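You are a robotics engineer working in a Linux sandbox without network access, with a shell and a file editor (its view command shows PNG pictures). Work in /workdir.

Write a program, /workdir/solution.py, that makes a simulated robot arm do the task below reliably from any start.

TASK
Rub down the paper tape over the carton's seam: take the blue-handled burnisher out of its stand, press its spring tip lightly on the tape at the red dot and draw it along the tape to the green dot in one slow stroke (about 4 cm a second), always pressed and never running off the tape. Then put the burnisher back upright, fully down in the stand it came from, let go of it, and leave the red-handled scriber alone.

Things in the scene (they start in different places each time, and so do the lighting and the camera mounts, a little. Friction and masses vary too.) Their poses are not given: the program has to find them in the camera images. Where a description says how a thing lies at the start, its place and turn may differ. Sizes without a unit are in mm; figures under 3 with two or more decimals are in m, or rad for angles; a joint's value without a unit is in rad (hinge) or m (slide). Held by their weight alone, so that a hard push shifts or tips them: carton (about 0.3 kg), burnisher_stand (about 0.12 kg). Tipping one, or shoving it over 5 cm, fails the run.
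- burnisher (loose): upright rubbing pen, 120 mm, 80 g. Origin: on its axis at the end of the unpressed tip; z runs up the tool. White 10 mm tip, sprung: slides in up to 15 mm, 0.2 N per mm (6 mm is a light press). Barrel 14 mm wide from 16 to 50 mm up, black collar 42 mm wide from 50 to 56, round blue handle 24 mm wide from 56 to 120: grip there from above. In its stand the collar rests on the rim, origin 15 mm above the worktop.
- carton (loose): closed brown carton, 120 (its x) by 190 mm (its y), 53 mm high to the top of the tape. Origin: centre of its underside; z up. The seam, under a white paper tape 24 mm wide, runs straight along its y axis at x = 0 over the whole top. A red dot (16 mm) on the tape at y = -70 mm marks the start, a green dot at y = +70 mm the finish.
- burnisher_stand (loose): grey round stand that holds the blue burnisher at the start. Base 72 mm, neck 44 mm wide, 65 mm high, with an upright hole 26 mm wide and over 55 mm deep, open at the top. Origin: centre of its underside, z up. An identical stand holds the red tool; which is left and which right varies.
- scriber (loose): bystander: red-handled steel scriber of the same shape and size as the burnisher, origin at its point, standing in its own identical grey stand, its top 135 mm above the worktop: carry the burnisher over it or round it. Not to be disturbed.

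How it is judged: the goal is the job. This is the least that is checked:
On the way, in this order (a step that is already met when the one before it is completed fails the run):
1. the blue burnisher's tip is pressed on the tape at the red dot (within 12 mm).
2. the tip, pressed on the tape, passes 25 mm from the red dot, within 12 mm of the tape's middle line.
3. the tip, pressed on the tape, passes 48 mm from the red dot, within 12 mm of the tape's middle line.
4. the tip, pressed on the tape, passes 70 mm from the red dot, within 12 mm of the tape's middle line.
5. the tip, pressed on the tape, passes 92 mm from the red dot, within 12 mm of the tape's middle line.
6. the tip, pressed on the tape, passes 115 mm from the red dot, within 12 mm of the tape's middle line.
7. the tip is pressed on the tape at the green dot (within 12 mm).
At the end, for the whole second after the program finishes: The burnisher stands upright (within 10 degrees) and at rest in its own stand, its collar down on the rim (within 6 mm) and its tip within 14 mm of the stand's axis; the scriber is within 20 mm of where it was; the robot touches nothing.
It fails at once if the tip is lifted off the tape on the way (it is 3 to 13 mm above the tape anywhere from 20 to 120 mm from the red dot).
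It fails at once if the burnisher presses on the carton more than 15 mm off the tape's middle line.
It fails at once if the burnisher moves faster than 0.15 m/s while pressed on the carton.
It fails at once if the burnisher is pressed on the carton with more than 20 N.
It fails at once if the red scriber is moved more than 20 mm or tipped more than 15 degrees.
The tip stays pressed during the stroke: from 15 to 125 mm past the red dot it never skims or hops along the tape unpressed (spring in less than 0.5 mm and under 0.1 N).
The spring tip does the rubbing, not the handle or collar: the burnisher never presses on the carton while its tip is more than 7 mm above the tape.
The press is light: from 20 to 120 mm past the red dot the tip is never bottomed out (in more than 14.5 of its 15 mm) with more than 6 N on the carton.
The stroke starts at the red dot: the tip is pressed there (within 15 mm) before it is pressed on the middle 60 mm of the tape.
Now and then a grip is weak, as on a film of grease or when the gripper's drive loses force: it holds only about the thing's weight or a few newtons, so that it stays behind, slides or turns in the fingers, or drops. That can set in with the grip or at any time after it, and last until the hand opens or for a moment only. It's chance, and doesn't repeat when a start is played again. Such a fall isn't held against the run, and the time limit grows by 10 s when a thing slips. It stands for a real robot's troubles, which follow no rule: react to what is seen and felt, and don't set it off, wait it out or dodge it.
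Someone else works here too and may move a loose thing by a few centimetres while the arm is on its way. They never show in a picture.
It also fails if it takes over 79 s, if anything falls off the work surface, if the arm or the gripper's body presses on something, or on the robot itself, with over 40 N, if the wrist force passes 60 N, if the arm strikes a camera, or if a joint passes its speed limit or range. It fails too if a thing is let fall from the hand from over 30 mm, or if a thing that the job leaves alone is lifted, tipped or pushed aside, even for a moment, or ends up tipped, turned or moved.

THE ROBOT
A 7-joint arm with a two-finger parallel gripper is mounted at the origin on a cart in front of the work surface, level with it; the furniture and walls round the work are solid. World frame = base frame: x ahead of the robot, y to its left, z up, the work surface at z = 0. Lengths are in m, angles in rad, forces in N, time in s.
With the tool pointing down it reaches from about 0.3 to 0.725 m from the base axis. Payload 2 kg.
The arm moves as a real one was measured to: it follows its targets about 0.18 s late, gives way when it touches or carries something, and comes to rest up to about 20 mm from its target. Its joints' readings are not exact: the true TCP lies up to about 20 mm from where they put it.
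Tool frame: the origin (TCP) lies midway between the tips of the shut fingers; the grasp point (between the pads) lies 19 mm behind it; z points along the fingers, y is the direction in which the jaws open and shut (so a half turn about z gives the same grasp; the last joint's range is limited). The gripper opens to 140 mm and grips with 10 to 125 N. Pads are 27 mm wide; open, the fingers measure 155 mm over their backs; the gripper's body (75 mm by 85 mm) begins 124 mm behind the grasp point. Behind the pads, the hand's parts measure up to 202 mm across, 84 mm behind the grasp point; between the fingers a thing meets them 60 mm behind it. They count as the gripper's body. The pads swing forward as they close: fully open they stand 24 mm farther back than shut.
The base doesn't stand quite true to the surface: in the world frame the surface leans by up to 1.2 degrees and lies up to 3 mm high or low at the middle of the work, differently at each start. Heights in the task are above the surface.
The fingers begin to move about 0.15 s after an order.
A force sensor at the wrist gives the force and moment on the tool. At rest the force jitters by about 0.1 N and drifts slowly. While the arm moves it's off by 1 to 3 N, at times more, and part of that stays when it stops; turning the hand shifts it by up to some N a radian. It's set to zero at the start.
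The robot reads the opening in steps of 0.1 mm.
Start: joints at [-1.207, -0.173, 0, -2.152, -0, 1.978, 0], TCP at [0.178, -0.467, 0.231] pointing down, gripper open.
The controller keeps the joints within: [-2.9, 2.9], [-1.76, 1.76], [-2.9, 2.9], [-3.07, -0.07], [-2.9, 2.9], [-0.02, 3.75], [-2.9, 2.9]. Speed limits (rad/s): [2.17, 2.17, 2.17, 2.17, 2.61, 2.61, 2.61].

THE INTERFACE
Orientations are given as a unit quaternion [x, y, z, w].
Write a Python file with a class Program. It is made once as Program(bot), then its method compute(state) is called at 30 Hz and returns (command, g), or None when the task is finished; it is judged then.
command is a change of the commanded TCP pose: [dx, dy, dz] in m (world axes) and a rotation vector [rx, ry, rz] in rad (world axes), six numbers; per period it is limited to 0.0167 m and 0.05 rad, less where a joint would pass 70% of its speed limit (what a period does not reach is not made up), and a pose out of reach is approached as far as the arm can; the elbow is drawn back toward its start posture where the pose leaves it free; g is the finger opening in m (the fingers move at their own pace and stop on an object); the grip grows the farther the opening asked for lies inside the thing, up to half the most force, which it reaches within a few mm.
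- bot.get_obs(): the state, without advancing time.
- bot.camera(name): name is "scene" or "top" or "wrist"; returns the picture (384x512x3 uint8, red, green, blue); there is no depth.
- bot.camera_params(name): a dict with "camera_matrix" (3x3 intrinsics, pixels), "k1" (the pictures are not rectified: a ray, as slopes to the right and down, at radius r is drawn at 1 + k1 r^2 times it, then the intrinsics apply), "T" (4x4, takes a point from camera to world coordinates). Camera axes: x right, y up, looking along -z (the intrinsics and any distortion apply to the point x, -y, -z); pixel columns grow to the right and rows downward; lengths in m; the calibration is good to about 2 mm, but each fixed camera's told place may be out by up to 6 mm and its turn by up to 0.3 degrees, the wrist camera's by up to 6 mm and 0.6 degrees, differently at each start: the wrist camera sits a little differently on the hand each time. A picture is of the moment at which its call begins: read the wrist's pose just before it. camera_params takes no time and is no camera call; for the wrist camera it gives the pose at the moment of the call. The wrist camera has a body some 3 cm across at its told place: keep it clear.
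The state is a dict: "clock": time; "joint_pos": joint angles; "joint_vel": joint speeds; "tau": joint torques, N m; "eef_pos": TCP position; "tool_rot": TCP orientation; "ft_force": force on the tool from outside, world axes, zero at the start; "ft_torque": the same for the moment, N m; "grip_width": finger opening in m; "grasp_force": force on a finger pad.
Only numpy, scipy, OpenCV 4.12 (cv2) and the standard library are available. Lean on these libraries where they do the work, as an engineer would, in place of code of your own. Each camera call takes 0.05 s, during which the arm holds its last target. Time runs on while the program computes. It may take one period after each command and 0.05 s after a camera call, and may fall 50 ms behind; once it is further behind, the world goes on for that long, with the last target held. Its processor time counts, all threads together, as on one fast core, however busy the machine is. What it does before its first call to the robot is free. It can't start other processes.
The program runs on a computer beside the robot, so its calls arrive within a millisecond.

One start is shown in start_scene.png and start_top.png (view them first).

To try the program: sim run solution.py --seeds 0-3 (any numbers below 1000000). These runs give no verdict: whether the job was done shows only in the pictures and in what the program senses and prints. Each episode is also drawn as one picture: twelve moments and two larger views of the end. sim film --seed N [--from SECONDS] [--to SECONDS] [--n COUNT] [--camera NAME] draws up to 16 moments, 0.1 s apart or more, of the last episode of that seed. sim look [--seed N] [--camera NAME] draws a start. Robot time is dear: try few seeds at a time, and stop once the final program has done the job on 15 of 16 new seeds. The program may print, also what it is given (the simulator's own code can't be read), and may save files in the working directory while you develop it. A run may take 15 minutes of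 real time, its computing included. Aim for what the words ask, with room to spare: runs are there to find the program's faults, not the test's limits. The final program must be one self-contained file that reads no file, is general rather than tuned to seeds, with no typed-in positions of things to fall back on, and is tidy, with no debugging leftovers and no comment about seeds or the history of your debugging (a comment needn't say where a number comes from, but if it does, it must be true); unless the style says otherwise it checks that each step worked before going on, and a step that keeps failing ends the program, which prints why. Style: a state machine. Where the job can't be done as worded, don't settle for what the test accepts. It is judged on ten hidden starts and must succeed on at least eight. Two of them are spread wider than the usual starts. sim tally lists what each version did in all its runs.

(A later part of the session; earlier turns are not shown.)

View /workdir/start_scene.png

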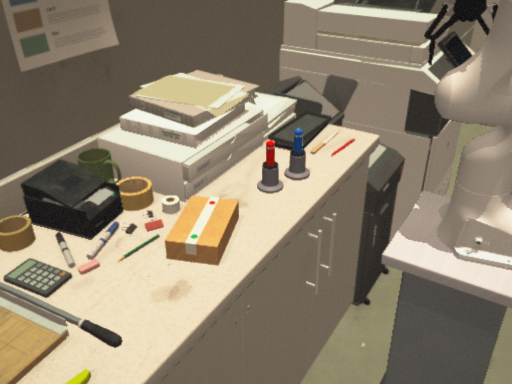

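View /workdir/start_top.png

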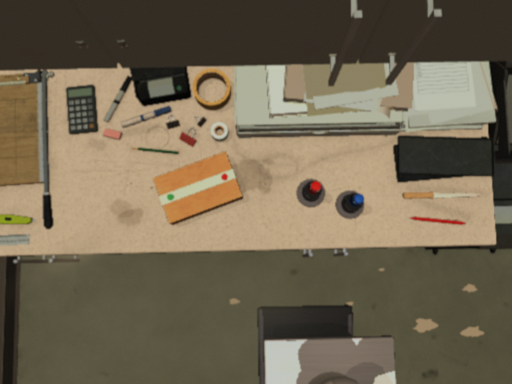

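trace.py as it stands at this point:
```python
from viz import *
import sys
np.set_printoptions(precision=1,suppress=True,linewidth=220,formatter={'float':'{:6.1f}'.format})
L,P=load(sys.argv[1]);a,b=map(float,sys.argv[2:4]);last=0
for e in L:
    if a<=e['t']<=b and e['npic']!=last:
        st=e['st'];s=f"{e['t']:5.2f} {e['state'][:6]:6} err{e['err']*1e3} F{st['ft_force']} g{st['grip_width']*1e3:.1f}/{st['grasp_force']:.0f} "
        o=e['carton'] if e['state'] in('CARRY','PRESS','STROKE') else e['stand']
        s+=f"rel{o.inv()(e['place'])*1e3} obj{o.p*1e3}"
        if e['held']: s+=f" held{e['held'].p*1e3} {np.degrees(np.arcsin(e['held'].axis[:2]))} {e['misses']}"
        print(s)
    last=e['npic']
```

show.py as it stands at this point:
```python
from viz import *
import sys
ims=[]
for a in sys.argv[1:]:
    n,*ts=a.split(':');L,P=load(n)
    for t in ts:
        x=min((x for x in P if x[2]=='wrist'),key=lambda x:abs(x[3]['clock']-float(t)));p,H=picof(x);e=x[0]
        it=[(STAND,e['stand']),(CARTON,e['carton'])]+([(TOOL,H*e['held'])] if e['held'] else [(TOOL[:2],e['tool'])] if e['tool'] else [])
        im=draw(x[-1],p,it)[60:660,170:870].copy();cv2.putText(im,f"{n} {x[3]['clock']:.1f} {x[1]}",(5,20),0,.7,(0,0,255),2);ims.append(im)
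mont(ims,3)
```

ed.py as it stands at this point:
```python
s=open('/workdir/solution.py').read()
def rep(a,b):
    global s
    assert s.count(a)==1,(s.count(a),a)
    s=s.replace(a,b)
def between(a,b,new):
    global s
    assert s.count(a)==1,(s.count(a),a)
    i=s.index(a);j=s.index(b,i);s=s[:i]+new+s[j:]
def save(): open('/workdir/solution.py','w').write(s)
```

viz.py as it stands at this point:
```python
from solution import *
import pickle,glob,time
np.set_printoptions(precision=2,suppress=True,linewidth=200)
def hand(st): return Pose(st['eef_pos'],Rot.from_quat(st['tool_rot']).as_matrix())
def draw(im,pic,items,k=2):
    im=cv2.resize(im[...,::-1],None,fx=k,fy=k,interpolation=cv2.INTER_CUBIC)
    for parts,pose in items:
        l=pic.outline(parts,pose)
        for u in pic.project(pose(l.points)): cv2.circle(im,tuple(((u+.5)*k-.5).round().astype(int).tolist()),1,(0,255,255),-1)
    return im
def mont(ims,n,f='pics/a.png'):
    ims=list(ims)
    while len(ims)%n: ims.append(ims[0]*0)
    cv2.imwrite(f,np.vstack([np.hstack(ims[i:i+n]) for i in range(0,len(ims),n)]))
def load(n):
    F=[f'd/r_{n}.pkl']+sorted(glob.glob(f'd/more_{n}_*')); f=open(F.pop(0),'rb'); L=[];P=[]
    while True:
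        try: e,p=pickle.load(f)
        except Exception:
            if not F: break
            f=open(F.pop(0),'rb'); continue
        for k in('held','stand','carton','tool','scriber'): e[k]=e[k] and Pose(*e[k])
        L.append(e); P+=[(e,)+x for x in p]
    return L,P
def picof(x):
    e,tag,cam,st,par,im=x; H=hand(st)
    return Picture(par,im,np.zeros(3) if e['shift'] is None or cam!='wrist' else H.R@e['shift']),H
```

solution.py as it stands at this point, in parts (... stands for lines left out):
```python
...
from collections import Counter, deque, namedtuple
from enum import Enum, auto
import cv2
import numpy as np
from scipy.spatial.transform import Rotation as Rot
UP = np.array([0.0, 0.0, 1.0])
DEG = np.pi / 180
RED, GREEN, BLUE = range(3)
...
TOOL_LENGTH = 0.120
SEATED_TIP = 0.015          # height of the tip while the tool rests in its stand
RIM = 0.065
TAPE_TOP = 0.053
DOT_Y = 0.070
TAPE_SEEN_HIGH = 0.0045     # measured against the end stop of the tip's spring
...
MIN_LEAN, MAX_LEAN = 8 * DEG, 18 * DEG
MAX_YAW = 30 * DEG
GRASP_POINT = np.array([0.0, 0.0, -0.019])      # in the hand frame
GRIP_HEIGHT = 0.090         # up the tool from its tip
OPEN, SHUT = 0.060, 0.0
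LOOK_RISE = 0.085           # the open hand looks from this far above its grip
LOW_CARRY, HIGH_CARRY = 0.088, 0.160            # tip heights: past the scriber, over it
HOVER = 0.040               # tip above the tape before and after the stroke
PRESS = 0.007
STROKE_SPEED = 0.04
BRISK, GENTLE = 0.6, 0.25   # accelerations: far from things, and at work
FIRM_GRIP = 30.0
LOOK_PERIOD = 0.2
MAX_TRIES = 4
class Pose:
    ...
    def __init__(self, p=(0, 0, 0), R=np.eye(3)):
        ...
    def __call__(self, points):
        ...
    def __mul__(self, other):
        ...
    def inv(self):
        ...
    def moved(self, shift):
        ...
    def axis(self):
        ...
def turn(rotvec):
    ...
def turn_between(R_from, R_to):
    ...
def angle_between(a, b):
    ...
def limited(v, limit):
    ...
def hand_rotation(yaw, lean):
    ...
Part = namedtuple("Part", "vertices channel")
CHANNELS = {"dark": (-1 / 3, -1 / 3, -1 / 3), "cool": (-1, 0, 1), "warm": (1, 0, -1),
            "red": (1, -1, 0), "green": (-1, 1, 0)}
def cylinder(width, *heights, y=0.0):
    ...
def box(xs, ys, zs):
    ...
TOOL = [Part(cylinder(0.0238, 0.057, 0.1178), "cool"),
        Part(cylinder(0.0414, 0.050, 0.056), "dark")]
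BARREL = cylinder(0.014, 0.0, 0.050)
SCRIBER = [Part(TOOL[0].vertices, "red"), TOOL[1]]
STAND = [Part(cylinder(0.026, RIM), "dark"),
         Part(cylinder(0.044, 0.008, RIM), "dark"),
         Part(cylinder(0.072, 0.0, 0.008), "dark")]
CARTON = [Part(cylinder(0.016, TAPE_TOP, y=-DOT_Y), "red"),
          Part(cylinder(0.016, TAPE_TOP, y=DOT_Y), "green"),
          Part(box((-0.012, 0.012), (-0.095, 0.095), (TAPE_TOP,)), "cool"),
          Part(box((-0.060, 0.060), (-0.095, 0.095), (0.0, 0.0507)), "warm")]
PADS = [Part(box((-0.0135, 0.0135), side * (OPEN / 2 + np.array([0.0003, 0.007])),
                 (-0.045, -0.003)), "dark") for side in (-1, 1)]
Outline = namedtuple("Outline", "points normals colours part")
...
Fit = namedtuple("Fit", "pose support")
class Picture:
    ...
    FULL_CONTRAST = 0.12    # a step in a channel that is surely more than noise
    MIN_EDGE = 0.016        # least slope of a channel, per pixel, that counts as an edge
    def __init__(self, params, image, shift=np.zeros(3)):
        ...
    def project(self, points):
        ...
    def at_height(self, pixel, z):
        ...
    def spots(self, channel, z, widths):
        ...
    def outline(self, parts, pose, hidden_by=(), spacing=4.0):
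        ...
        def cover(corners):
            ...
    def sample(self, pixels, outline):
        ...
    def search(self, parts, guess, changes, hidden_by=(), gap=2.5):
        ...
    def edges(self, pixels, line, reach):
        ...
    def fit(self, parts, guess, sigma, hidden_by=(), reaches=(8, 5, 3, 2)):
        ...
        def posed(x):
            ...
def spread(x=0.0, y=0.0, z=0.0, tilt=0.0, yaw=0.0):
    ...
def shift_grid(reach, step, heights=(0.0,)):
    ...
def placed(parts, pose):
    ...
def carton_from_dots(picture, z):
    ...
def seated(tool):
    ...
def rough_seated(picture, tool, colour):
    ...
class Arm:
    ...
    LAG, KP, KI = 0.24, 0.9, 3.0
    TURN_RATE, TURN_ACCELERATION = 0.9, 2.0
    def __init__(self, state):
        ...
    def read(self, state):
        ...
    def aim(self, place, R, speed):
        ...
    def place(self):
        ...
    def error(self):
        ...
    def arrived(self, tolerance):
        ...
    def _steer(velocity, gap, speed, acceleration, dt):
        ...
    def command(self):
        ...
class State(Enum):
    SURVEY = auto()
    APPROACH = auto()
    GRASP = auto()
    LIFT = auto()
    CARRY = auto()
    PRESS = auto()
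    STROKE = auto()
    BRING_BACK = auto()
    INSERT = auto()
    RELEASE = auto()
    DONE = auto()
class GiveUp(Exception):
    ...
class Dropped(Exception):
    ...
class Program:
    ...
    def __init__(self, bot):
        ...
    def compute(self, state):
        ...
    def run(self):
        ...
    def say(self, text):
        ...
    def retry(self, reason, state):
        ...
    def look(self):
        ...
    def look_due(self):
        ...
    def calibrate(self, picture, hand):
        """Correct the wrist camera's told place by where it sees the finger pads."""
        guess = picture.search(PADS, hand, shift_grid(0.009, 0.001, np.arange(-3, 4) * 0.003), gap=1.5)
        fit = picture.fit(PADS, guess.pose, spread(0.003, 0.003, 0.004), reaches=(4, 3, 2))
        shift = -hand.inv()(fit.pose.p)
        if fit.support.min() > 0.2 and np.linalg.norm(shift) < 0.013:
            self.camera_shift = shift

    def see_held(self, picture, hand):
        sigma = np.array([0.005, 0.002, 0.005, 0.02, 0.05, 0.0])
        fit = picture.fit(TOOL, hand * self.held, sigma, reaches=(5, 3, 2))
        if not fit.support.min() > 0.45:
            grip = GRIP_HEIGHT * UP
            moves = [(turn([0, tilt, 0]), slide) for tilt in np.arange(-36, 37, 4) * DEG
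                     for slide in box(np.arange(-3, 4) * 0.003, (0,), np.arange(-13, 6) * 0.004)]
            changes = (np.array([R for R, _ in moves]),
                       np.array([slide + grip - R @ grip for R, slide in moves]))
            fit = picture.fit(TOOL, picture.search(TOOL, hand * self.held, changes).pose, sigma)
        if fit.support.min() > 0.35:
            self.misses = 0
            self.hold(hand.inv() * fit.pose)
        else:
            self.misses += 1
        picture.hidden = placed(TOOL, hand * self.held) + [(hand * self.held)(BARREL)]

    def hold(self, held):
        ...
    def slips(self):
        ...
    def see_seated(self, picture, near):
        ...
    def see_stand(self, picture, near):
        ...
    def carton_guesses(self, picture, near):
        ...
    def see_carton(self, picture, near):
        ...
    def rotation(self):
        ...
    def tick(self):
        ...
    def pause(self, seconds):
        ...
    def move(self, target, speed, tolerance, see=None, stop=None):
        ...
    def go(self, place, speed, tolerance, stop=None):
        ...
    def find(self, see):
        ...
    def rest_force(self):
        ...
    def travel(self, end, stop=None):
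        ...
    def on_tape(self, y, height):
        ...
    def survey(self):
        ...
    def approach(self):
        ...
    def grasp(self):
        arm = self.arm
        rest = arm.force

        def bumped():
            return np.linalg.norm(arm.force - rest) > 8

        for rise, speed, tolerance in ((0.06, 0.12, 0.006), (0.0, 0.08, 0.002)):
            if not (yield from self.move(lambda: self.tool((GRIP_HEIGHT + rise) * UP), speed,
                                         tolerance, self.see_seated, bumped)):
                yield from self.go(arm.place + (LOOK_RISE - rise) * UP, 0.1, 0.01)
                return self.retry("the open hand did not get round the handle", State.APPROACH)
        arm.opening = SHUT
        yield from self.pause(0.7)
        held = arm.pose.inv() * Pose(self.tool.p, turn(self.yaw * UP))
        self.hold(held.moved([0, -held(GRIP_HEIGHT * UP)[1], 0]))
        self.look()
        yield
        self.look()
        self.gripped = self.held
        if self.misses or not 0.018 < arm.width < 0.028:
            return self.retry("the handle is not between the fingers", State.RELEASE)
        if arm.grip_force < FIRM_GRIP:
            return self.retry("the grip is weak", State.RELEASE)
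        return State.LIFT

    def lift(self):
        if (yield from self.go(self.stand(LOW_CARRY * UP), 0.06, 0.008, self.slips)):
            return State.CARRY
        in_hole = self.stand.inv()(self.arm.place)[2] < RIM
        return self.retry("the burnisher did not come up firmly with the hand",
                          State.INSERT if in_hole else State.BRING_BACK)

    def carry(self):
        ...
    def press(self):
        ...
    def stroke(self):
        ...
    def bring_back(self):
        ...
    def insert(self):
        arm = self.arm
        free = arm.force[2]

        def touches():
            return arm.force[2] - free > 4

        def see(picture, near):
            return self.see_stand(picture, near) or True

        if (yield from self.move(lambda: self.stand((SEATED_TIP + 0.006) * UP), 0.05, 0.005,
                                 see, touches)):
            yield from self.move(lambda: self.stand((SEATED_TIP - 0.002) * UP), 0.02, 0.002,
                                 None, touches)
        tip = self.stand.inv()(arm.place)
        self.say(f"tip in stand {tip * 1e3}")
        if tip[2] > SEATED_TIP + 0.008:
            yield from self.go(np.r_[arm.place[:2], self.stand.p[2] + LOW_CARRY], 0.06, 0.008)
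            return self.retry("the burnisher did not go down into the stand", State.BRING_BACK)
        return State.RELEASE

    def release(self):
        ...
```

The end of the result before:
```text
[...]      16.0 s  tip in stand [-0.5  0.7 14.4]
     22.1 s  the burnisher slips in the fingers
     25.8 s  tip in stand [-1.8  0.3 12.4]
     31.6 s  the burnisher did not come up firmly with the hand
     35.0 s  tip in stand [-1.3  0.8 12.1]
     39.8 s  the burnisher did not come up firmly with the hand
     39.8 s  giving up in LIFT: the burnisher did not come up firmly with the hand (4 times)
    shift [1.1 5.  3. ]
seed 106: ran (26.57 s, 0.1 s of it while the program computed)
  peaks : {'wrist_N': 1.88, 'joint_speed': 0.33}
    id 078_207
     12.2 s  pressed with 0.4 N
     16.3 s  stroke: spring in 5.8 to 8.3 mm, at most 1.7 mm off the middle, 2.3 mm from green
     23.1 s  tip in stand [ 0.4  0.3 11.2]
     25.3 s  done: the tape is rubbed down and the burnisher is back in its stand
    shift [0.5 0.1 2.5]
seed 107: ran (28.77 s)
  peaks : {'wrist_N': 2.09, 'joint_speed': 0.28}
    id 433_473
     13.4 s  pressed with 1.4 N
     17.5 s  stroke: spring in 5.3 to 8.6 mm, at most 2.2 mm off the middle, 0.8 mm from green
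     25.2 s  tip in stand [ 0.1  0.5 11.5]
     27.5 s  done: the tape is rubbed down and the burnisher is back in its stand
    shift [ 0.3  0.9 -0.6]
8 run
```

```bash
cd /workdir; for a in "121_819 5.5 8" "634_381 5.5 7" "575_785 5.5 23" "078_207 10 16" "433_473 22 26"; do echo $a; python3 trace.py $a | sed 's/obj\[[^]]*\]//; s/   */ /g' | grep -v -E 'RELEAS|GRASP.*g60'; done; python3 show.py 575_785:6.2:6.6:22:31.5:39.7 078_207:12:14:23 433_473:25.1
```

View /workdir/pics/a.png

```text
121_819 5.5 8
 6.99 GRASP err[ 0.1 -0.1 -0.6] F[ -0.0 0.2 0.9] g22.4/61 rel[ -0.8 2.0 15.0] held[ -26.7 0.2 65.0] [ 15.7 -0.4] 0
 7.08 LIFT err[ 0.8 -2.0 72.3] F[ 0.0 0.2 0.9] g22.4/61 rel[ -0.8 2.0 15.7] held[ -26.5 0.2 64.3] [ 15.4 -0.5] 0
 7.29 INSERT err[ 0.6 -1.8 -5.4] F[ -0.2 -0.1 -0.6] g23.3/21 rel[ -0.6 1.8 18.4] held[ -25.5 0.0 61.8] [ 14.0 -0.0] 0
 7.51 INSERT err[ 0.4 -1.0 -8.7] F[ -0.7 -0.1 -1.8] g23.5/18 rel[ -0.6 0.9 22.7] held[ -25.3 0.0 60.8] [ 13.6 -0.0] 0
 7.72 INSERT err[ 0.9 -0.6 -17.1] F[ -0.3 0.0 -0.7] g23.5/18 rel[ -0.9 0.8 30.5] held[ -25.3 -0.2 60.4] [ 13.4 0.2] 0
 7.94 INSERT err[ 1.4 -1.2 -17.2] F[ -0.0 -0.1 -0.5] g23.5/18 rel[ -1.5 1.2 30.1] held[ -25.3 -0.2 60.5] [ 13.4 0.2] 0
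634_381 5.5 7
 5.50 GRASP err[ -0.0 -1.1 1.0] F[ 0.1 0.3 -0.5] g22.4/61 rel[ 0.7 0.7 14.9] held[ -26.6 0.0 65.4] [ 16.9 -0.2] 0
 5.58 LIFT err[ -0.7 -0.6 73.0] F[ 0.3 0.3 -0.7] g22.4/61 rel[ 0.7 0.6 15.0] held[ -26.5 -0.1 65.3] [ 16.8 -0.2] 0
 5.80 LIFT err[ -0.6 0.6 72.8] F[ 0.2 0.3 -0.5] g22.4/61 rel[ 0.5 -0.5 15.3] held[ -26.6 -0.1 65.1] [ 16.8 -0.1] 0
 6.02 LIFT err[ -4.3 1.4 65.5] F[ 0.1 -0.1 -1.5] g22.4/61 rel[ 4.2 -1.4 22.3] held[ -26.7 -0.2 65.3] [ 16.9 -0.1] 0
 6.23 LIFT err[ -4.3 1.4 49.2] F[ -0.3 -0.0 -0.9] g22.4/62 rel[ 4.4 -1.3 38.9] held[ -26.6 -0.3 65.3] [ 16.8 -0.1] 0
 6.45 INSERT err[ -2.0 0.8 -28.7] F[ -0.2 0.5 -1.1] g22.1/63 rel[ 2.0 -0.8 49.7] held[ -28.1 -0.4 69.2] [ 17.0 -0.0] 0
 6.67 INSERT err[ -1.8 -0.3 -33.1] F[ 0.1 0.0 -0.5] g22.1/63 rel[ 1.8 0.2 54.1] held[ -28.3 -0.4 69.7] [ 17.3 -0.0] 0
 6.88 INSERT err[ 0.0 -0.4 -31.7] F[ 0.1 0.0 -0.4] g22.1/63 rel[ 0.0 0.3 52.7] held[ -28.3 -0.4 69.7] [ 17.3 -0.0] 0
575_785 5.5 23
 5.63 GRASP err[ 0.1 -1.4 0.9] F[ -0.4 -0.1 -0.9] g22.4/61 rel[ 0.8 2.5 16.2] held[ -26.7 0.9 65.7] [ 17.7 -0.9] 0
 5.72 LIFT err[ -0.6 -1.8 72.7] F[ -0.4 -0.0 -0.9] g22.4/61 rel[ 0.6 1.8 15.3] held[ -27.0 0.9 66.6] [ 18.2 -1.1] 0
 5.93 LIFT err[ -0.3 -0.6 72.7] F[ -0.2 -0.4 -1.1] g22.4/61 rel[ 0.2 0.8 15.2] held[ -27.1 0.8 66.8] [ 18.3 -1.0] 0
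 6.15 LIFT err[ -3.8 -0.4 66.3] F[ -0.3 0.2 -1.6] g22.4/61 rel[ 3.8 0.2 20.3] held[ -27.6 1.0 68.1] [ 19.1 -1.3] 0
 6.37 LIFT err[ -4.3 0.7 50.7] F[ -0.3 -0.1 -1.7] g22.4/61 rel[ 3.7 -1.0 36.0] held[ -28.6 1.2 69.2] [ 20.2 -1.7] 0
 6.58 LIFT err[ -1.5 0.6 36.6] F[ -0.4 -0.5 -1.1] g22.4/61 rel[ 1.4 -0.7 49.8] held[ -29.2 1.3 70.6] [ 21.2 -1.9] 0
 6.80 INSERT err[ -0.1 -0.5 -37.3] F[ -0.0 0.3 -1.1] g22.4/61 rel[ 0.1 0.5 58.3] held[ -29.2 1.2 71.2] [ 21.4 -1.9] 0
 7.02 INSERT err[ -1.0 1.7 -46.7] F[ -0.2 -0.5 -1.1] g22.4/61 rel[ 1.0 -1.8 67.7] held[ -29.1 1.3 71.5] [ 21.3 -2.0] 0
 7.23 INSERT err[ -0.0 -0.1 -46.5] F[ -0.5 -0.7 -0.2] g22.4/61 rel[ 0.0 -0.1 67.5] held[ -29.1 1.3 71.7] [ 21.4 -2.0] 0
 7.45 INSERT err[ 8.1 -2.7 -34.7] F[ -0.5 0.1 -0.7] g22.4/61 rel[ -8.1 2.6 55.7] held[ -29.5 1.4 71.7] [ 21.7 -2.1] 0
 7.67 INSERT err[ 6.4 0.3 -20.4] F[ -0.2 -0.7 -0.8] g22.4/61 rel[ -6.4 -0.4 41.4] held[ -30.1 1.5 71.4] [ 22.1 -2.1] 0
 7.88 INSERT err[ 2.8 -0.7 -9.9] F[ -0.8 0.1 -1.3] g22.4/61 rel[ -2.8 0.7 30.9] held[ -30.3 1.5 71.9] [ 22.5 -2.2] 0
 8.10 INSERT err[ 0.7 -0.4 -12.1] F[ 0.2 0.1 -0.7] g22.4/61 rel[ -0.7 0.4 25.1] held[ -30.5 1.5 71.5] [ 22.6 -2.2] 0
 8.32 INSERT err[ 1.8 0.7 -6.3] F[ -0.5 -0.1 -1.5] g22.4/61 rel[ -1.5 -0.7 19.0] held[ -30.4 1.4 71.9] [ 22.5 -2.1] 0
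 8.53 INSERT err[ 0.6 -1.2 -4.4] F[ -0.1 0.1 -1.4] g22.4/61 rel[ -0.4 1.5 16.7] held[ -30.4 1.1 72.6] [ 22.7 -2.0] 0
 8.75 INSERT err[ -0.1 -0.7 -0.7] F[ -0.5 -0.0 -1.1] g22.4/61 rel[ 0.1 0.6 13.8] held[ -30.3 1.2 72.5] [ 22.6 -2.0] 0
12.92 GRASP err[ 1.2 0.3 -0.6] F[ -0.3 -0.5 0.3] g22.2/61 rel[ -0.4 -2.1 17.0] held[ -25.6 0.3 67.1] [ 16.6 -0.3] 0
13.00 LIFT err[ 0.4 2.2 71.0] F[ -0.3 -0.5 0.4] g22.2/61 rel[ -0.4 -2.2 17.0] held[ -25.5 0.5 67.1] [ 16.6 -0.4] 0
13.22 LIFT err[ 0.3 1.9 71.0] F[ -0.3 -0.4 0.0] g22.2/61 rel[ -0.3 -1.9 16.8] held[ -25.6 0.5 67.3] [ 16.7 -0.5] 0
13.43 LIFT err[ -1.6 1.9 68.8] F[ -0.8 -0.3 -1.7] g22.2/61 rel[ 1.5 -1.9 18.0] held[ -26.1 0.5 68.4] [ 17.3 -0.7] 0
13.65 LIFT err[ -6.2 1.3 54.4] F[ -0.1 0.5 -0.9] g22.2/61 rel[ 5.8 -2.0 32.2] held[ -26.9 1.2 69.6] [ 18.3 -1.4] 0
13.87 LIFT err[ -4.1 0.6 36.8] F[ -0.1 -0.1 -1.1] g22.2/61 rel[ 4.1 -1.0 49.3] held[ -27.5 1.5 71.4] [ 19.3 -1.8] 0
14.08 INSERT err[ -1.3 0.5 -36.5] F[ -0.6 -0.7 -0.7] g22.2/61 rel[ 1.3 -0.6 57.5] held[ -27.9 1.6 72.5] [ 20.0 -2.0] 0
14.30 INSERT err[ 0.3 -0.5 -43.0] F[ -0.8 -0.0 -1.2] g22.2/61 rel[ -0.3 0.4 64.0] held[ -28.1 1.5 73.0] [ 20.3 -2.0] 0
14.52 INSERT err[ 0.1 -0.6 -45.2] F[ -0.2 -0.1 -1.1] g22.2/61 rel[ -0.1 0.5 66.2] held[ -28.3 1.5 73.2] [ 20.5 -2.0] 0
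14.73 INSERT err[ 6.9 -1.3 -34.9] F[ -1.3 0.1 0.3] g22.2/61 rel[ -6.8 1.2 55.9] held[ -28.5 1.6 72.9] [ 20.6 -2.1] 0
14.95 INSERT err[ 6.6 0.4 -18.8] F[ 0.3 -0.9 -0.6] g22.2/61 rel[ -6.6 -0.5 39.8] held[ -29.0 1.5 73.3] [ 21.2 -2.1] 0
15.17 INSERT err[ 3.7 -0.9 -8.0] F[ -0.2 -0.5 -1.4] g22.2/61 rel[ -3.7 0.9 29.0] held[ -29.4 1.3 74.1] [ 21.8 -2.0] 0
15.38 INSERT err[ 0.4 -1.0 -10.2] F[ -0.6 -0.2 -0.6] g22.2/61 rel[ -0.4 1.2 22.5] held[ -29.7 1.0 74.8] [ 22.1 -1.9] 0
15.60 INSERT err[ 0.2 0.5 -5.4] F[ -0.0 -0.5 -0.6] g22.2/61 rel[ -0.2 -0.5 18.3] held[ -29.7 1.0 74.9] [ 22.2 -1.9] 0
15.82 INSERT err[ 0.8 -0.6 -2.8] F[ -0.7 -0.4 -1.0] g22.2/61 rel[ -0.8 0.6 16.1] held[ -29.6 1.0 74.6] [ 22.0 -1.9] 0
20.20 GRASP err[ 1.9 0.2 0.7] F[ -0.1 0.0 -1.0] g22.2/61 rel[ -1.0 -0.8 16.3] held[ -25.0 0.2 67.1] [ 17.2 -0.4] 0
20.28 LIFT err[ 0.6 0.7 71.6] F[ -0.2 0.1 -0.8] g22.2/61 rel[ -0.6 -0.7 16.4] held[ -24.6 0.1 67.2] [ 16.9 -0.4] 0
20.50 LIFT err[ 0.3 0.4 71.4] F[ -0.2 0.2 -0.9] g22.2/61 rel[ -0.3 -0.3 16.7] held[ -24.6 0.0 67.0] [ 16.9 -0.3] 0
20.72 LIFT err[ -5.6 1.6 64.9] F[ -0.5 -0.5 -2.3] g22.2/61 rel[ 5.2 -1.7 23.1] held[ -25.0 0.1 66.9] [ 17.0 -0.3] 0
20.93 LIFT err[ -6.8 -0.2 49.0] F[ 0.1 0.2 -2.0] g22.2/61 rel[ 6.6 -0.0 38.4] held[ -25.3 0.3 67.4] [ 17.5 -0.6] 0
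21.15 LIFT err[ -5.2 -2.9 32.4] F[ -0.3 0.1 -0.8] g22.2/61 rel[ 5.6 2.8 55.1] held[ -25.1 0.4 68.0] [ 17.5 -0.7] 0
21.37 LIFT err[ -2.9 -1.8 24.3] F[ 0.1 -0.2 -0.7] g22.2/61 rel[ 3.1 1.7 63.3] held[ -25.1 0.5 68.5] [ 17.7 -0.8] 0
21.58 LIFT err[ -1.6 -1.3 11.9] F[ -0.8 -0.5 -0.6] g22.2/61 rel[ 1.6 1.3 76.0] held[ -25.2 0.5 68.5] [ 17.7 -0.8] 0
21.80 LIFT err[ -3.3 -1.8 -1.7] F[ -0.1 -0.4 -1.1] g22.2/61 rel[ 3.9 1.7 88.8] held[ -24.8 0.7 69.5] [ 17.6 -1.1] 0
21.88 CARRY err[ -3.7 -1.1 -1.9] F[ -0.6 -0.2 -0.5] g22.2/61 rel[ 99.2 -542.0 90.1] held[ -25.0 0.8 70.4] [ 18.0 -1.4] 0
22.10 CARRY err[ 1.0 1.0 71.6] F[ -0.4 -0.3 -1.1] g22.2/61 rel[ 97.9 -543.4 88.9] held[ -25.5 0.9 71.0] [ 18.6 -1.5] 0
22.18 BRING_ err[ -0.6 -1.8 -12.4] F[ -0.2 -0.4 -0.8] g22.2/61 rel[ 0.6 1.8 87.4] held[ -25.5 1.0 70.9] [ 18.6 -1.6] 0
22.40 BRING_ err[ 2.9 -2.5 -16.0] F[ -0.5 -0.3 -2.0] g22.2/61 rel[ -2.9 2.5 91.0] held[ -26.1 1.5 71.9] [ 19.2 -2.1] 0
22.62 BRING_ err[ 2.6 -3.3 -28.3] F[ -0.9 0.3 -0.6] g22.2/61 rel[ -2.6 3.2 103.3] held[ -26.2 1.4 71.9] [ 19.4 -2.0] 0
22.83 BRING_ err[ 6.1 -2.2 -22.5] F[ -0.5 0.7 0.3] g22.2/61 rel[ -6.1 2.1 97.6] held[ -26.7 1.6 72.1] [ 20.0 -2.2] 0
078_207 10 16
10.20 CARRY err[ -1.8 -0.2 -3.4] F[ 0.3 0.3 -0.1] g22.2/61 rel[ 1.9 -69.7 63.8] held[ -22.9 -0.7 74.5] [ 15.0 -0.3] 0
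10.42 CARRY err[ 0.9 -0.1 3.2] F[ -0.5 -0.3 -1.8] g22.2/61 rel[ -1.1 -70.0 57.3] held[ -22.6 -0.5 74.4] [ 14.9 -0.4] 0
10.63 PRESS err[ 0.2 0.7 2.4] F[ -0.2 -0.4 -0.8] g22.2/61 rel[ -0.3 -70.7 58.1] held[ -22.7 -0.6 74.3] [ 14.9 -0.4] 0
10.85 PRESS err[ -0.6 -1.1 1.5] F[ 0.1 -0.1 -1.1] g22.2/61 rel[ 0.3 -68.8 58.5] held[ -22.9 -0.7 74.8] [ 15.2 -0.3] 0
11.07 PRESS err[ 0.2 -0.3 -17.2] F[ -0.0 -0.3 -0.9] g22.2/61 rel[ 0.7 -69.8 58.6] held[ -22.8 -0.6 74.7] [ 15.1 -0.3] 0
11.28 PRESS err[ 0.0 0.5 -17.2] F[ 0.1 -0.5 -0.8] g22.2/61 rel[ 0.9 -70.6 58.7] held[ -22.9 -0.7 74.9] [ 15.2 -0.3] 0
11.50 PRESS err[ 0.4 -0.2 -13.9] F[ -0.2 0.1 -0.4] g22.2/61 rel[ 0.3 -69.9 55.4] held[ -22.9 -0.5 74.7] [ 15.2 -0.4] 0
11.72 PRESS err[ 1.3 1.2 -3.0] F[ 0.1 0.1 -0.6] g22.2/61 rel[ -1.1 -71.2 44.6] held[ -23.2 -0.6 75.0] [ 15.4 -0.4] 0
11.93 PRESS err[ 1.0 1.2 0.2] F[ 0.1 -0.2 -0.7] g22.2/61 rel[ -1.0 -71.2 41.3] held[ -22.8 -0.4 74.4] [ 15.0 -0.5] 0
12.15 PRESS err[ 0.9 0.0 0.1] F[ -0.1 -0.3 -0.4] g22.2/61 rel[ -0.7 -70.0 41.5] held[ -22.7 -0.4 74.4] [ 14.9 -0.5] 0
12.37 STROKE err[ 0.9 7.5 -0.3] F[ -0.3 -0.2 -0.5] g22.2/61 rel[ -0.6 -70.2 41.8] held[ -22.6 -0.4 74.4] [ 14.9 -0.5] 0
12.58 STROKE err[ 1.2 13.2 -1.1] F[ -0.1 -0.6 -0.4] g22.2/61 rel[ -0.6 -67.2 42.6] held[ -22.4 -0.5 74.2] [ 14.6 -0.4] 0
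12.80 STROKE err[ 1.9 13.9 -0.6] F[ 0.1 -0.5 0.2] g22.2/61 rel[ -1.2 -59.3 42.1] held[ -22.3 -0.4 74.0] [ 14.6 -0.4] 0
13.02 STROKE err[ 1.7 14.2 0.4] F[ -0.5 -0.5 -0.1] g22.2/61 rel[ -1.1 -50.9 41.1] held[ -22.4 -0.6 74.3] [ 14.8 -0.3] 0
13.23 STROKE err[ 0.8 13.9 0.1] F[ 0.2 -0.8 -0.1] g22.2/61 rel[ -0.2 -42.0 41.4] held[ -22.8 -0.6 74.6] [ 15.0 -0.3] 0
13.45 STROKE err[ 0.5 13.8 -0.3] F[ -0.3 0.6 -0.2] g22.2/61 rel[ 0.1 -33.1 41.8] held[ -22.6 -0.3 74.3] [ 14.8 -0.5] 0
13.67 STROKE err[ 0.3 13.9 -0.5] F[ -0.8 -0.5 -0.7] g22.2/61 rel[ 0.3 -24.6 42.0] held[ -22.6 -0.4 74.2] [ 14.8 -0.4] 0
13.88 STROKE err[ -0.1 13.7 -0.2] F[ 0.4 -0.3 -0.7] g22.2/61 rel[ 0.7 -15.7 41.7] held[ -22.4 -0.4 74.1] [ 14.6 -0.4] 0
14.10 STROKE err[ -0.2 13.4 0.1] F[ -0.2 -0.8 -0.0] g22.2/61 rel[ 0.8 -6.7 41.4] held[ -22.4 -0.5 74.2] [ 14.7 -0.4] 0
14.32 STROKE err[ -0.2 13.5 0.4] F[ -0.3 -1.2 -0.8] g22.2/61 rel[ 0.8 1.9 41.1] held[ -22.7 -0.5 74.6] [ 15.0 -0.4] 0
14.53 STROKE err[ -0.4 13.0 0.3] F[ -0.6 -0.4 -0.5] g22.2/61 rel[ 0.9 11.0 41.2] held[ -22.6 -0.6 74.5] [ 14.9 -0.3] 0
14.75 STROKE err[ -0.8 13.1 -0.4] F[ -0.4 -0.9 -0.1] g22.2/61 rel[ 1.3 19.6 41.8] held[ -22.5 -0.4 74.1] [ 14.7 -0.4] 0
14.97 STROKE err[ -0.7 13.2 0.1] F[ -0.9 -0.7 0.4] g22.2/61 rel[ 1.2 28.2 41.3] held[ -22.6 -0.5 74.4] [ 14.9 -0.4] 0
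15.18 STROKE err[ -0.7 12.8 -0.1] F[ -0.4 -0.3 -0.3] g22.2/61 rel[ 1.3 37.3 41.6] held[ -22.4 -0.5 74.1] [ 14.7 -0.4] 0
15.40 STROKE err[ -1.2 12.6 0.3] F[ 0.2 -0.1 0.2] g22.2/61 rel[ 1.7 46.1 41.2] held[ -22.3 -0.4 73.9] [ 14.5 -0.4] 0
15.62 STROKE err[ -0.6 12.8 0.6] F[ 0.1 -0.2 -0.4] g22.2/61 rel[ 1.1 54.6 41.0] held[ -22.9 -0.3 73.7] [ 14.9 -0.5] 0
15.83 STROKE err[ -0.8 6.4 1.3] F[ -0.4 -0.6 -0.3] g22.2/61 rel[ 1.0 63.7 40.2] held[ -23.3 -0.3 74.7] [ 15.4 -0.5] 0
433_473 22 26
22.18 BRING_ err[ -1.0 0.3 2.6] F[ 0.5 0.2 -1.0] g22.2/61 rel[ 1.0 -0.3 72.4] held[ -27.3 0.9 69.3] [ 18.4 -1.2] 0
22.40 BRING_ err[ -0.7 -0.1 3.2] F[ 0.4 0.5 -1.0] g22.2/61 rel[ 0.7 0.1 71.8] held[ -27.7 0.7 69.9] [ 18.8 -1.1] 0
22.62 BRING_ err[ -1.5 0.5 2.2] F[ 0.7 0.4 -0.9] g22.2/61 rel[ 1.5 -0.5 72.8] held[ -27.5 0.8 69.6] [ 18.6 -1.2] 0
22.83 INSERT err[ -2.1 -0.5 -53.4] F[ 0.5 0.4 -1.0] g22.2/61 rel[ 2.2 0.3 74.4] held[ -27.6 0.8 69.8] [ 18.7 -1.2] 0
23.05 INSERT err[ -1.0 -0.1 -52.9] F[ 0.7 0.8 -0.7] g22.2/61 rel[ 1.0 -0.3 73.9] held[ -27.4 0.9 69.0] [ 18.4 -1.2] 0
23.27 INSERT err[ 1.1 -0.3 -42.2] F[ 1.1 0.4 -0.6] g22.2/61 rel[ -1.1 0.0 63.2] held[ -27.5 0.8 69.2] [ 18.5 -1.2] 0
23.48 INSERT err[ 1.1 0.1 -25.4] F[ 0.8 0.4 -1.3] g22.2/61 rel[ -1.1 -0.3 46.4] held[ -27.9 0.8 69.4] [ 18.9 -1.2] 0
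23.70 INSERT err[ -0.0 1.4 -16.9] F[ 0.7 0.2 -1.0] g22.2/61 rel[ 0.0 -1.5 37.9] held[ -28.1 1.0 68.9] [ 19.0 -1.3] 0
23.92 INSERT err[ -0.3 -0.0 -7.8] F[ 0.4 0.8 -0.6] g22.2/61 rel[ 0.3 -0.0 28.8] held[ -27.9 0.8 68.8] [ 18.9 -1.2] 0
24.13 INSERT err[ 1.3 0.3 1.6] F[ 1.1 0.3 -1.2] g22.2/61 rel[ -1.3 -0.3 19.4] held[ -27.9 0.8 68.7] [ 18.8 -1.2] 0
24.35 INSERT err[ 1.3 0.6 -5.8] F[ 0.6 0.4 -0.9] g22.2/61 rel[ -1.3 -0.6 18.2] held[ -28.2 0.8 69.3] [ 19.2 -1.2] 0
24.57 INSERT err[ 1.1 -0.6 -5.3] F[ 0.4 0.4 -1.2] g22.2/61 rel[ -1.0 0.6 18.6] held[ -28.1 0.8 69.0] [ 19.1 -1.2] 0
24.78 INSERT err[ -0.3 0.1 -3.4] F[ 0.4 0.8 -0.8] g22.2/61 rel[ 0.2 -0.1 16.4] held[ -28.2 0.9 69.0] [ 19.2 -1.2] 0
25.00 INSERT err[ -0.2 0.4 1.7] F[ 0.5 0.5 -0.9] g22.2/61 rel[ 0.2 -0.2 11.3] held[ -28.2 0.7 69.1] [ 19.1 -1.1] 0
25.22 INSERT err[ -0.1 -0.8 2.0] F[ 0.2 0.7 -0.7] g22.2/61 rel[ 0.1 0.6 11.5] held[ -28.0 0.9 68.7] [ 18.9 -1.2] 0
```

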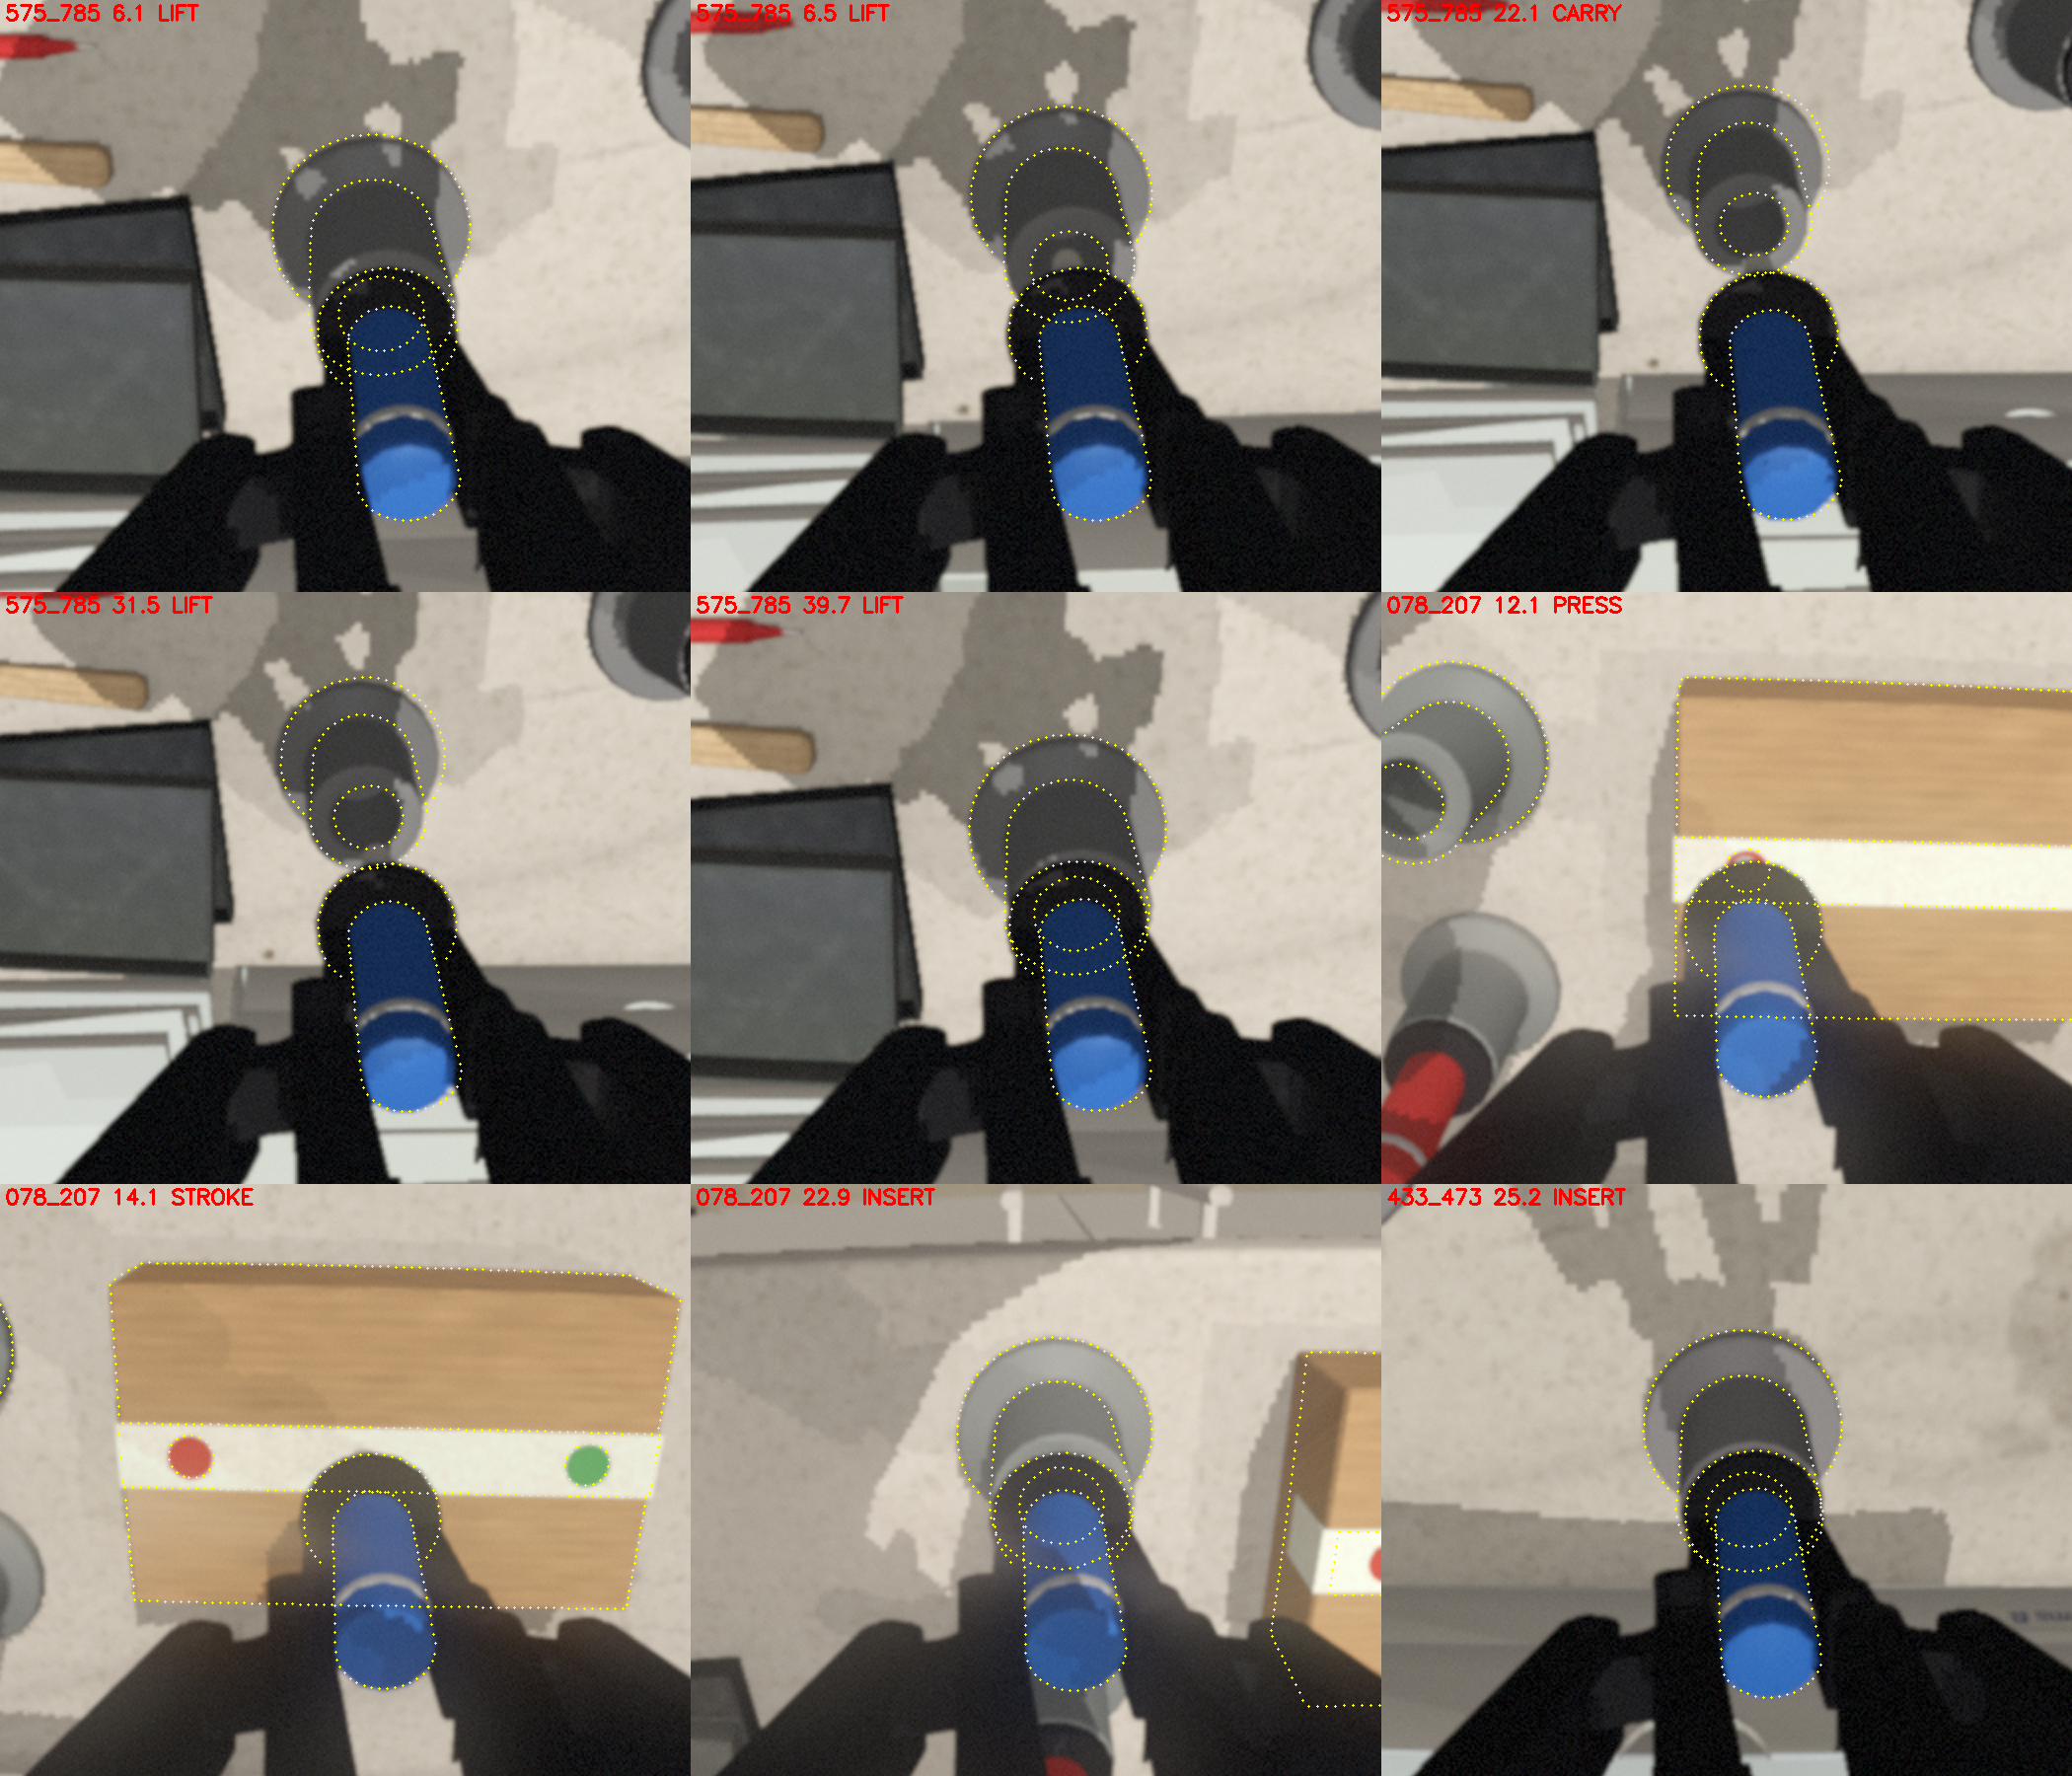

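```bash
cd /workdir; python3 - <<'E'
from ed import *
between("    def see_held","    def hold",'''    def see_gripped(self, picture, hand):
        """Fix the tool's pose in the hand while it still rests in the stand, at a known height."""
        tool = Pose(self.tool.p, turn(self.yaw * UP))
        tool = picture.search(TOOL, tool, shift_grid(0.008, 0.001)).pose
        for _ in range(2):
            self.stand = picture.fit(STAND[1:], self.stand, spread(0.004, 0.004, 0.002),
                                     placed(TOOL, tool), (3, 2, 2)).pose
            tool = tool.moved((self.stand.p[2] + SEATED_TIP - tool.p[2]) * UP)
            tool, support = picture.fit(TOOL, tool, spread(0.004, 0.004, 0.0, 0.02), reaches=(4, 3, 2))
        self.hold(hand.inv() * tool)
        self.gripped = self.held
        return support.min() > 0.35

    def see_held(self, picture, hand):
        """Follow the tool as it slides along itself or turns about the grasp point."""
        to_pivot = Pose(self.held.inv()(GRASP_POINT)[2] * UP)
        parts = [Part(part.vertices - to_pivot.p, part.channel) for part in TOOL]
        guess = hand * self.held * to_pivot
        sigma = np.array([0.0, 0.0003, 0.005, 0.0, 0.05, 0.0])
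        fit = picture.fit(parts, guess, sigma, reaches=(5, 3, 2))
        if not fit.support.min() > 0.45:
            tilts, slides = np.meshgrid(np.arange(-36, 37, 3) * DEG, np.arange(-25, 11) * 0.002)
            turns = turn(np.outer(tilts, [0, 1, 0]))
            changes = turns, turns[:, :, 2] * slides.reshape(-1, 1)
            fit = picture.fit(parts, picture.search(parts, guess, changes).pose, sigma)
        self.dbg = fit.support
        if fit.support.min() > 0.3:
            self.misses = 0
            self.hold(hand.inv() * fit.pose * to_pivot.inv())
        else:
            self.misses += 1
        picture.hidden = placed(TOOL, hand * self.held) + [(hand * self.held)(BARREL)]

''')
between("        held = arm.pose.inv()","            return self.retry(\"the handle is not",'''        if not (self.see_gripped(*self.look()) and 0.018 < arm.width < 0.028):
''')
rep("self.stand(LOW_CARRY * UP), 0.06, 0.008, self.slips","self.stand(LOW_CARRY * UP), 0.04, 0.008, self.slips")
rep("(SEATED_TIP + 0.006) * UP), 0.05,","(SEATED_TIP + 0.006) * UP), 0.035,")
save()
E
cat > t10.py <<'E'
from viz import *
import solution as S,sys
R={f[4:-4]:load(f[4:-4]) for f in sorted(glob.glob('d/r_*'))}
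for z1 in map(float,sys.argv[1:]):
  S.TOOL[0]=Part(cylinder(.0238,.057,z1),'cool');print(z1);A=[]
  for n,(L,P) in R.items():
    W=[x for x in P if x[2]=='wrist'];I=[i for i in range(1,len(W)) if W[i][0]['held'] and not W[i-1][0]['held']]
    if not I: continue
    i=I[-1];g=Program(None);g.arm=Arm(W[i][3]);e=W[i-1][0];g.stand,g.tool=e['stand'],e['tool'];p,H=picof(W[i]);g.yaw=np.arctan2(H.R[1,0],H.R[0,0])
    ok=g.see_gripped(p,H);T=H*g.held;a=np.r_[(T.p-g.stand.p)[:2]*1e3,(T([0,0,.09])-e['tool']([0,0,.09]))*1e3,np.degrees(T.axis[:2]),(g.stand.p-e['stand'].p)[2]*1e3];A.append(a)
    D=[];sup=[];pr=[]
    for x in W[i+1:]:
        if not x[0]['held']: break
        p,H=picof(x);g.see_held(p,H);D.append(g.held.p-g.gripped.p);sup.append(g.dbg)
        if x[1]=='PRESS':
            g.carton=x[0]['carton'];g.see_carton(p,True);g.see_carton(p,True);pr.append((53-g.carton.inv()(H(g.held.p))[2]*1e3,x[3]['ft_force'][2]))
    pr=np.array(pr)
    print(' ',n,ok,a,'drift %.1f'%(np.linalg.norm(D,axis=1).max()*1e3),np.min(sup,0),np.median(sup,0),'press',len(pr) and (pr[-1,0].round(1),(pr[-1,1]-pr[:3,1].mean()).round(1)))
  print(np.mean(A,0),np.std(A,0))
E
python3 t10.py .1178 .1195 | sed 's/np.float64//g'
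```

```text
0.1178
  078_207 True [-0.06  0.72 -0.86  0.46  0.99 -1.41  0.16 -1.08] drift 0.9 [0.51 0.63] [0.62 0.78] press ((4.8), (0.5))
  121_819 True [ 1.28 -2.67 -1.41  0.45  2.45 -1.85  0.34  0.32] drift 1.2 [0.79 0.66] [0.87 0.78] press ((10.5), (1.7))
  317_447 True [-0.85  1.23  0.39 -0.34  0.39  0.24  0.15  0.08] drift 0.9 [0.47 0.66] [0.56 0.82] press ((8.2), (1.2))
  323_459 True [-0.45  0.48 -2.84  0.25  3.23 -2.35  0.3   0.21] drift 1.0 [0.79 0.68] [0.86 0.8 ] press ((8.0), (1.4))
  350_365 True [ 0.38  0.29 -1.14  0.68  2.45 -1.06  0.06  0.7 ] drift 0.6 [0.67 0.7 ] [0.75 0.8 ] press ((18.9), (7.3))
  393_351 True [ 0.16 -1.13  0.29  1.37  2.73 -0.18  0.4   1.35] drift 0.8 [0.77 0.68] [0.83 0.8 ] press ((8.6), (1.0))
  418_655 True [-0.62  1.12  0.65  0.93 -0.38  0.66 -0.11  0.21] drift 0.7 [0.72 0.69] [0.79 0.77] press ((9.3), (1.4))
  429_688 True [ 3.94 -0.78  1.14 -0.22  0.5   0.16 -0.37  0.5 ] drift 0.4 [0.81 0.75] [0.84 0.78] press 0
  433_473 True [ 0.97 -0.32 -0.44 -0.83  1.56 -0.56  0.92  0.35] drift 1.0 [0.6  0.78] [0.66 0.82] press ((7.1), (1.4))
  460_260 True [-0.57 -0.17  0.58  0.46 -0.28  0.66  0.08  0.14] drift 0.8 [0.74 0.7 ] [0.82 0.8 ] press ((10.2), (1.5))
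  466_488 True [-0.65 -0.61 -1.15  0.45  1.7  -0.9   0.41 -0.54] drift 1.5 [0.81 0.66] [0.88 0.8 ] press ((11.7), (1.6))
  575_785 True [-0.89 -1.4   2.53  0.64 -2.31  0.94  1.17 -0.44] drift 0.4 [0.59 0.57] [0.62 0.68] press 0
  586_573 True [1.07 0.25 1.41 1.11 2.5  0.43 0.86 1.91] drift 1.3 [0.76 0.73] [0.82 0.8 ] press ((8.6), (0.9))
  619_366 True [ 0.27 -0.29  0.29  0.06  0.74  0.32  0.8   0.34] drift 1.0 [0.67 0.78] [0.74 0.82] press ((18.5), (7.1))
  634_381 True [ 1.3  -0.62 -0.48  0.29  1.48 -0.68 -0.04  0.42] drift 1.1 [0.85 0.72] [0.91 0.79] press ((10.5), (1.5))
  659_459 True [ 0.43  0.62 -0.22  0.95  0.68  0.14  0.41  0.84] drift 0.4 [0.85 0.72] [0.91 0.85] press ((10.4), (1.7))
  759_646 True [0.34 0.47 0.59 0.34 0.17 0.11 0.65 0.14] drift 0.9 [0.71 0.64] [0.8  0.77] press ((18.8), (7.6))
  802_632 True [-0.29  1.54  0.71  0.69  2.18  1.1   0.37  1.49] drift 0.6 [0.76 0.66] [0.85 0.8 ] press ((10.8), (1.5))
[ 0.32 -0.07  0.    0.43  1.15 -0.24  0.36  0.38] [1.12 1.01 1.19 0.52 1.34 0.94 0.38 0.7 ]
0.1195
  078_207 True [ 1.27  1.03 -1.69  0.25  0.92 -2.78 -0.17 -1.08] drift 0.8 [0.48 0.63] [0.54 0.78] press ((4.8), (0.5))
  121_819 True [ 0.15 -2.88 -0.75  0.59  2.49 -0.71  0.56  0.32] drift 4.2 [0.72 0.65] [0.76 0.75] press ((12.6), (1.7))
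  317_447 True [ 0.83  2.06 -0.56 -0.83  0.36 -1.44 -0.69  0.08] drift 1.1 [0.38 0.65] [0.46 0.82] press ((8.4), (1.2))
  323_459 True [-2.73 -0.01 -1.53  0.56  3.29 -0.06  0.8   0.22] drift 5.0 [0.63 0.65] [0.73 0.82] press ((10.9), (1.4))
  350_365 True [ 1.28 -0.35 -1.74  0.97  2.35 -2.02  0.65  0.66] drift 0.6 [0.57 0.66] [0.64 0.8 ] press ((19.2), (7.3))
  393_351 True [ 1.74 -1.61 -0.63  1.56  2.71 -1.77  0.83  1.37] drift 0.7 [0.69 0.65] [0.8 0.8] press ((8.8), (1.0))
  418_655 True [ 1.14  0.37 -0.42  1.27 -0.3  -1.11  0.61  0.29] drift 0.6 [0.65 0.65] [0.71 0.8 ] press ((9.3), (1.4))
  429_688 True [ 5.68 -0.34  0.17 -0.49  0.47 -1.57 -0.81  0.5 ] drift 0.5 [0.74 0.78] [0.78 0.8 ] press 0
  433_473 True [ 2.7   0.19 -1.38 -1.04  1.53 -2.26  0.46  0.37] drift 1.0 [0.54 0.78] [0.63 0.82] press ((7.1), (1.4))
  460_260 True [ 1.12 -0.55 -0.43  0.69 -0.29 -1.06  0.47  0.14] drift 0.8 [0.68 0.7 ] [0.74 0.8 ] press ((10.3), (1.5))
  466_488 True [ 0.7  -0.81 -2.04  0.57  1.7  -2.32  0.61 -0.48] drift 1.8 [0.78 0.68] [0.84 0.82] press ((11.8), (1.6))
  575_785 True [ 0.97 -0.64  1.54  0.28 -2.3  -0.87  0.45 -0.44] drift 0.2 [0.57 0.57] [0.57 0.65] press 0
  586_573 True [ 3.   -0.04  0.29  1.29  2.47 -1.51  1.16  1.91] drift 1.4 [0.65 0.76] [0.75 0.81] press ((8.7), (0.9))
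  619_366 True [ 2.18 -0.16 -0.81 -0.06  0.73 -1.6   0.64  0.37] drift 0.8 [0.54 0.71] [0.6 0.8] press ((18.5), (7.1))
  634_381 True [ 2.95 -0.76 -1.33  0.37  1.43 -2.29  0.1   0.42] drift 1.2 [0.79 0.68] [0.87 0.8 ] press ((10.5), (1.5))
  659_459 True [ 2.24  0.6  -1.17  0.96  0.64 -1.62  0.42  0.84] drift 0.4 [0.78 0.7 ] [0.84 0.82] press ((10.5), (1.7))
  759_646 True [ 1.75 -0.02 -0.27  0.59  0.14 -1.33  1.12  0.14] drift 0.8 [0.67 0.67] [0.71 0.77] press ((18.9), (7.6))
  802_632 True [ 1.5   2.25 -0.26  0.26  2.22 -0.67 -0.35  1.52] drift 0.5 [0.71 0.65] [0.76 0.8 ] press ((10.9), (1.5))
[ 1.58 -0.09 -0.72  0.43  1.14 -1.5   0.38  0.4 ] [1.59 1.15 0.85 0.68 1.34 0.67 0.54 0.7 ]
```

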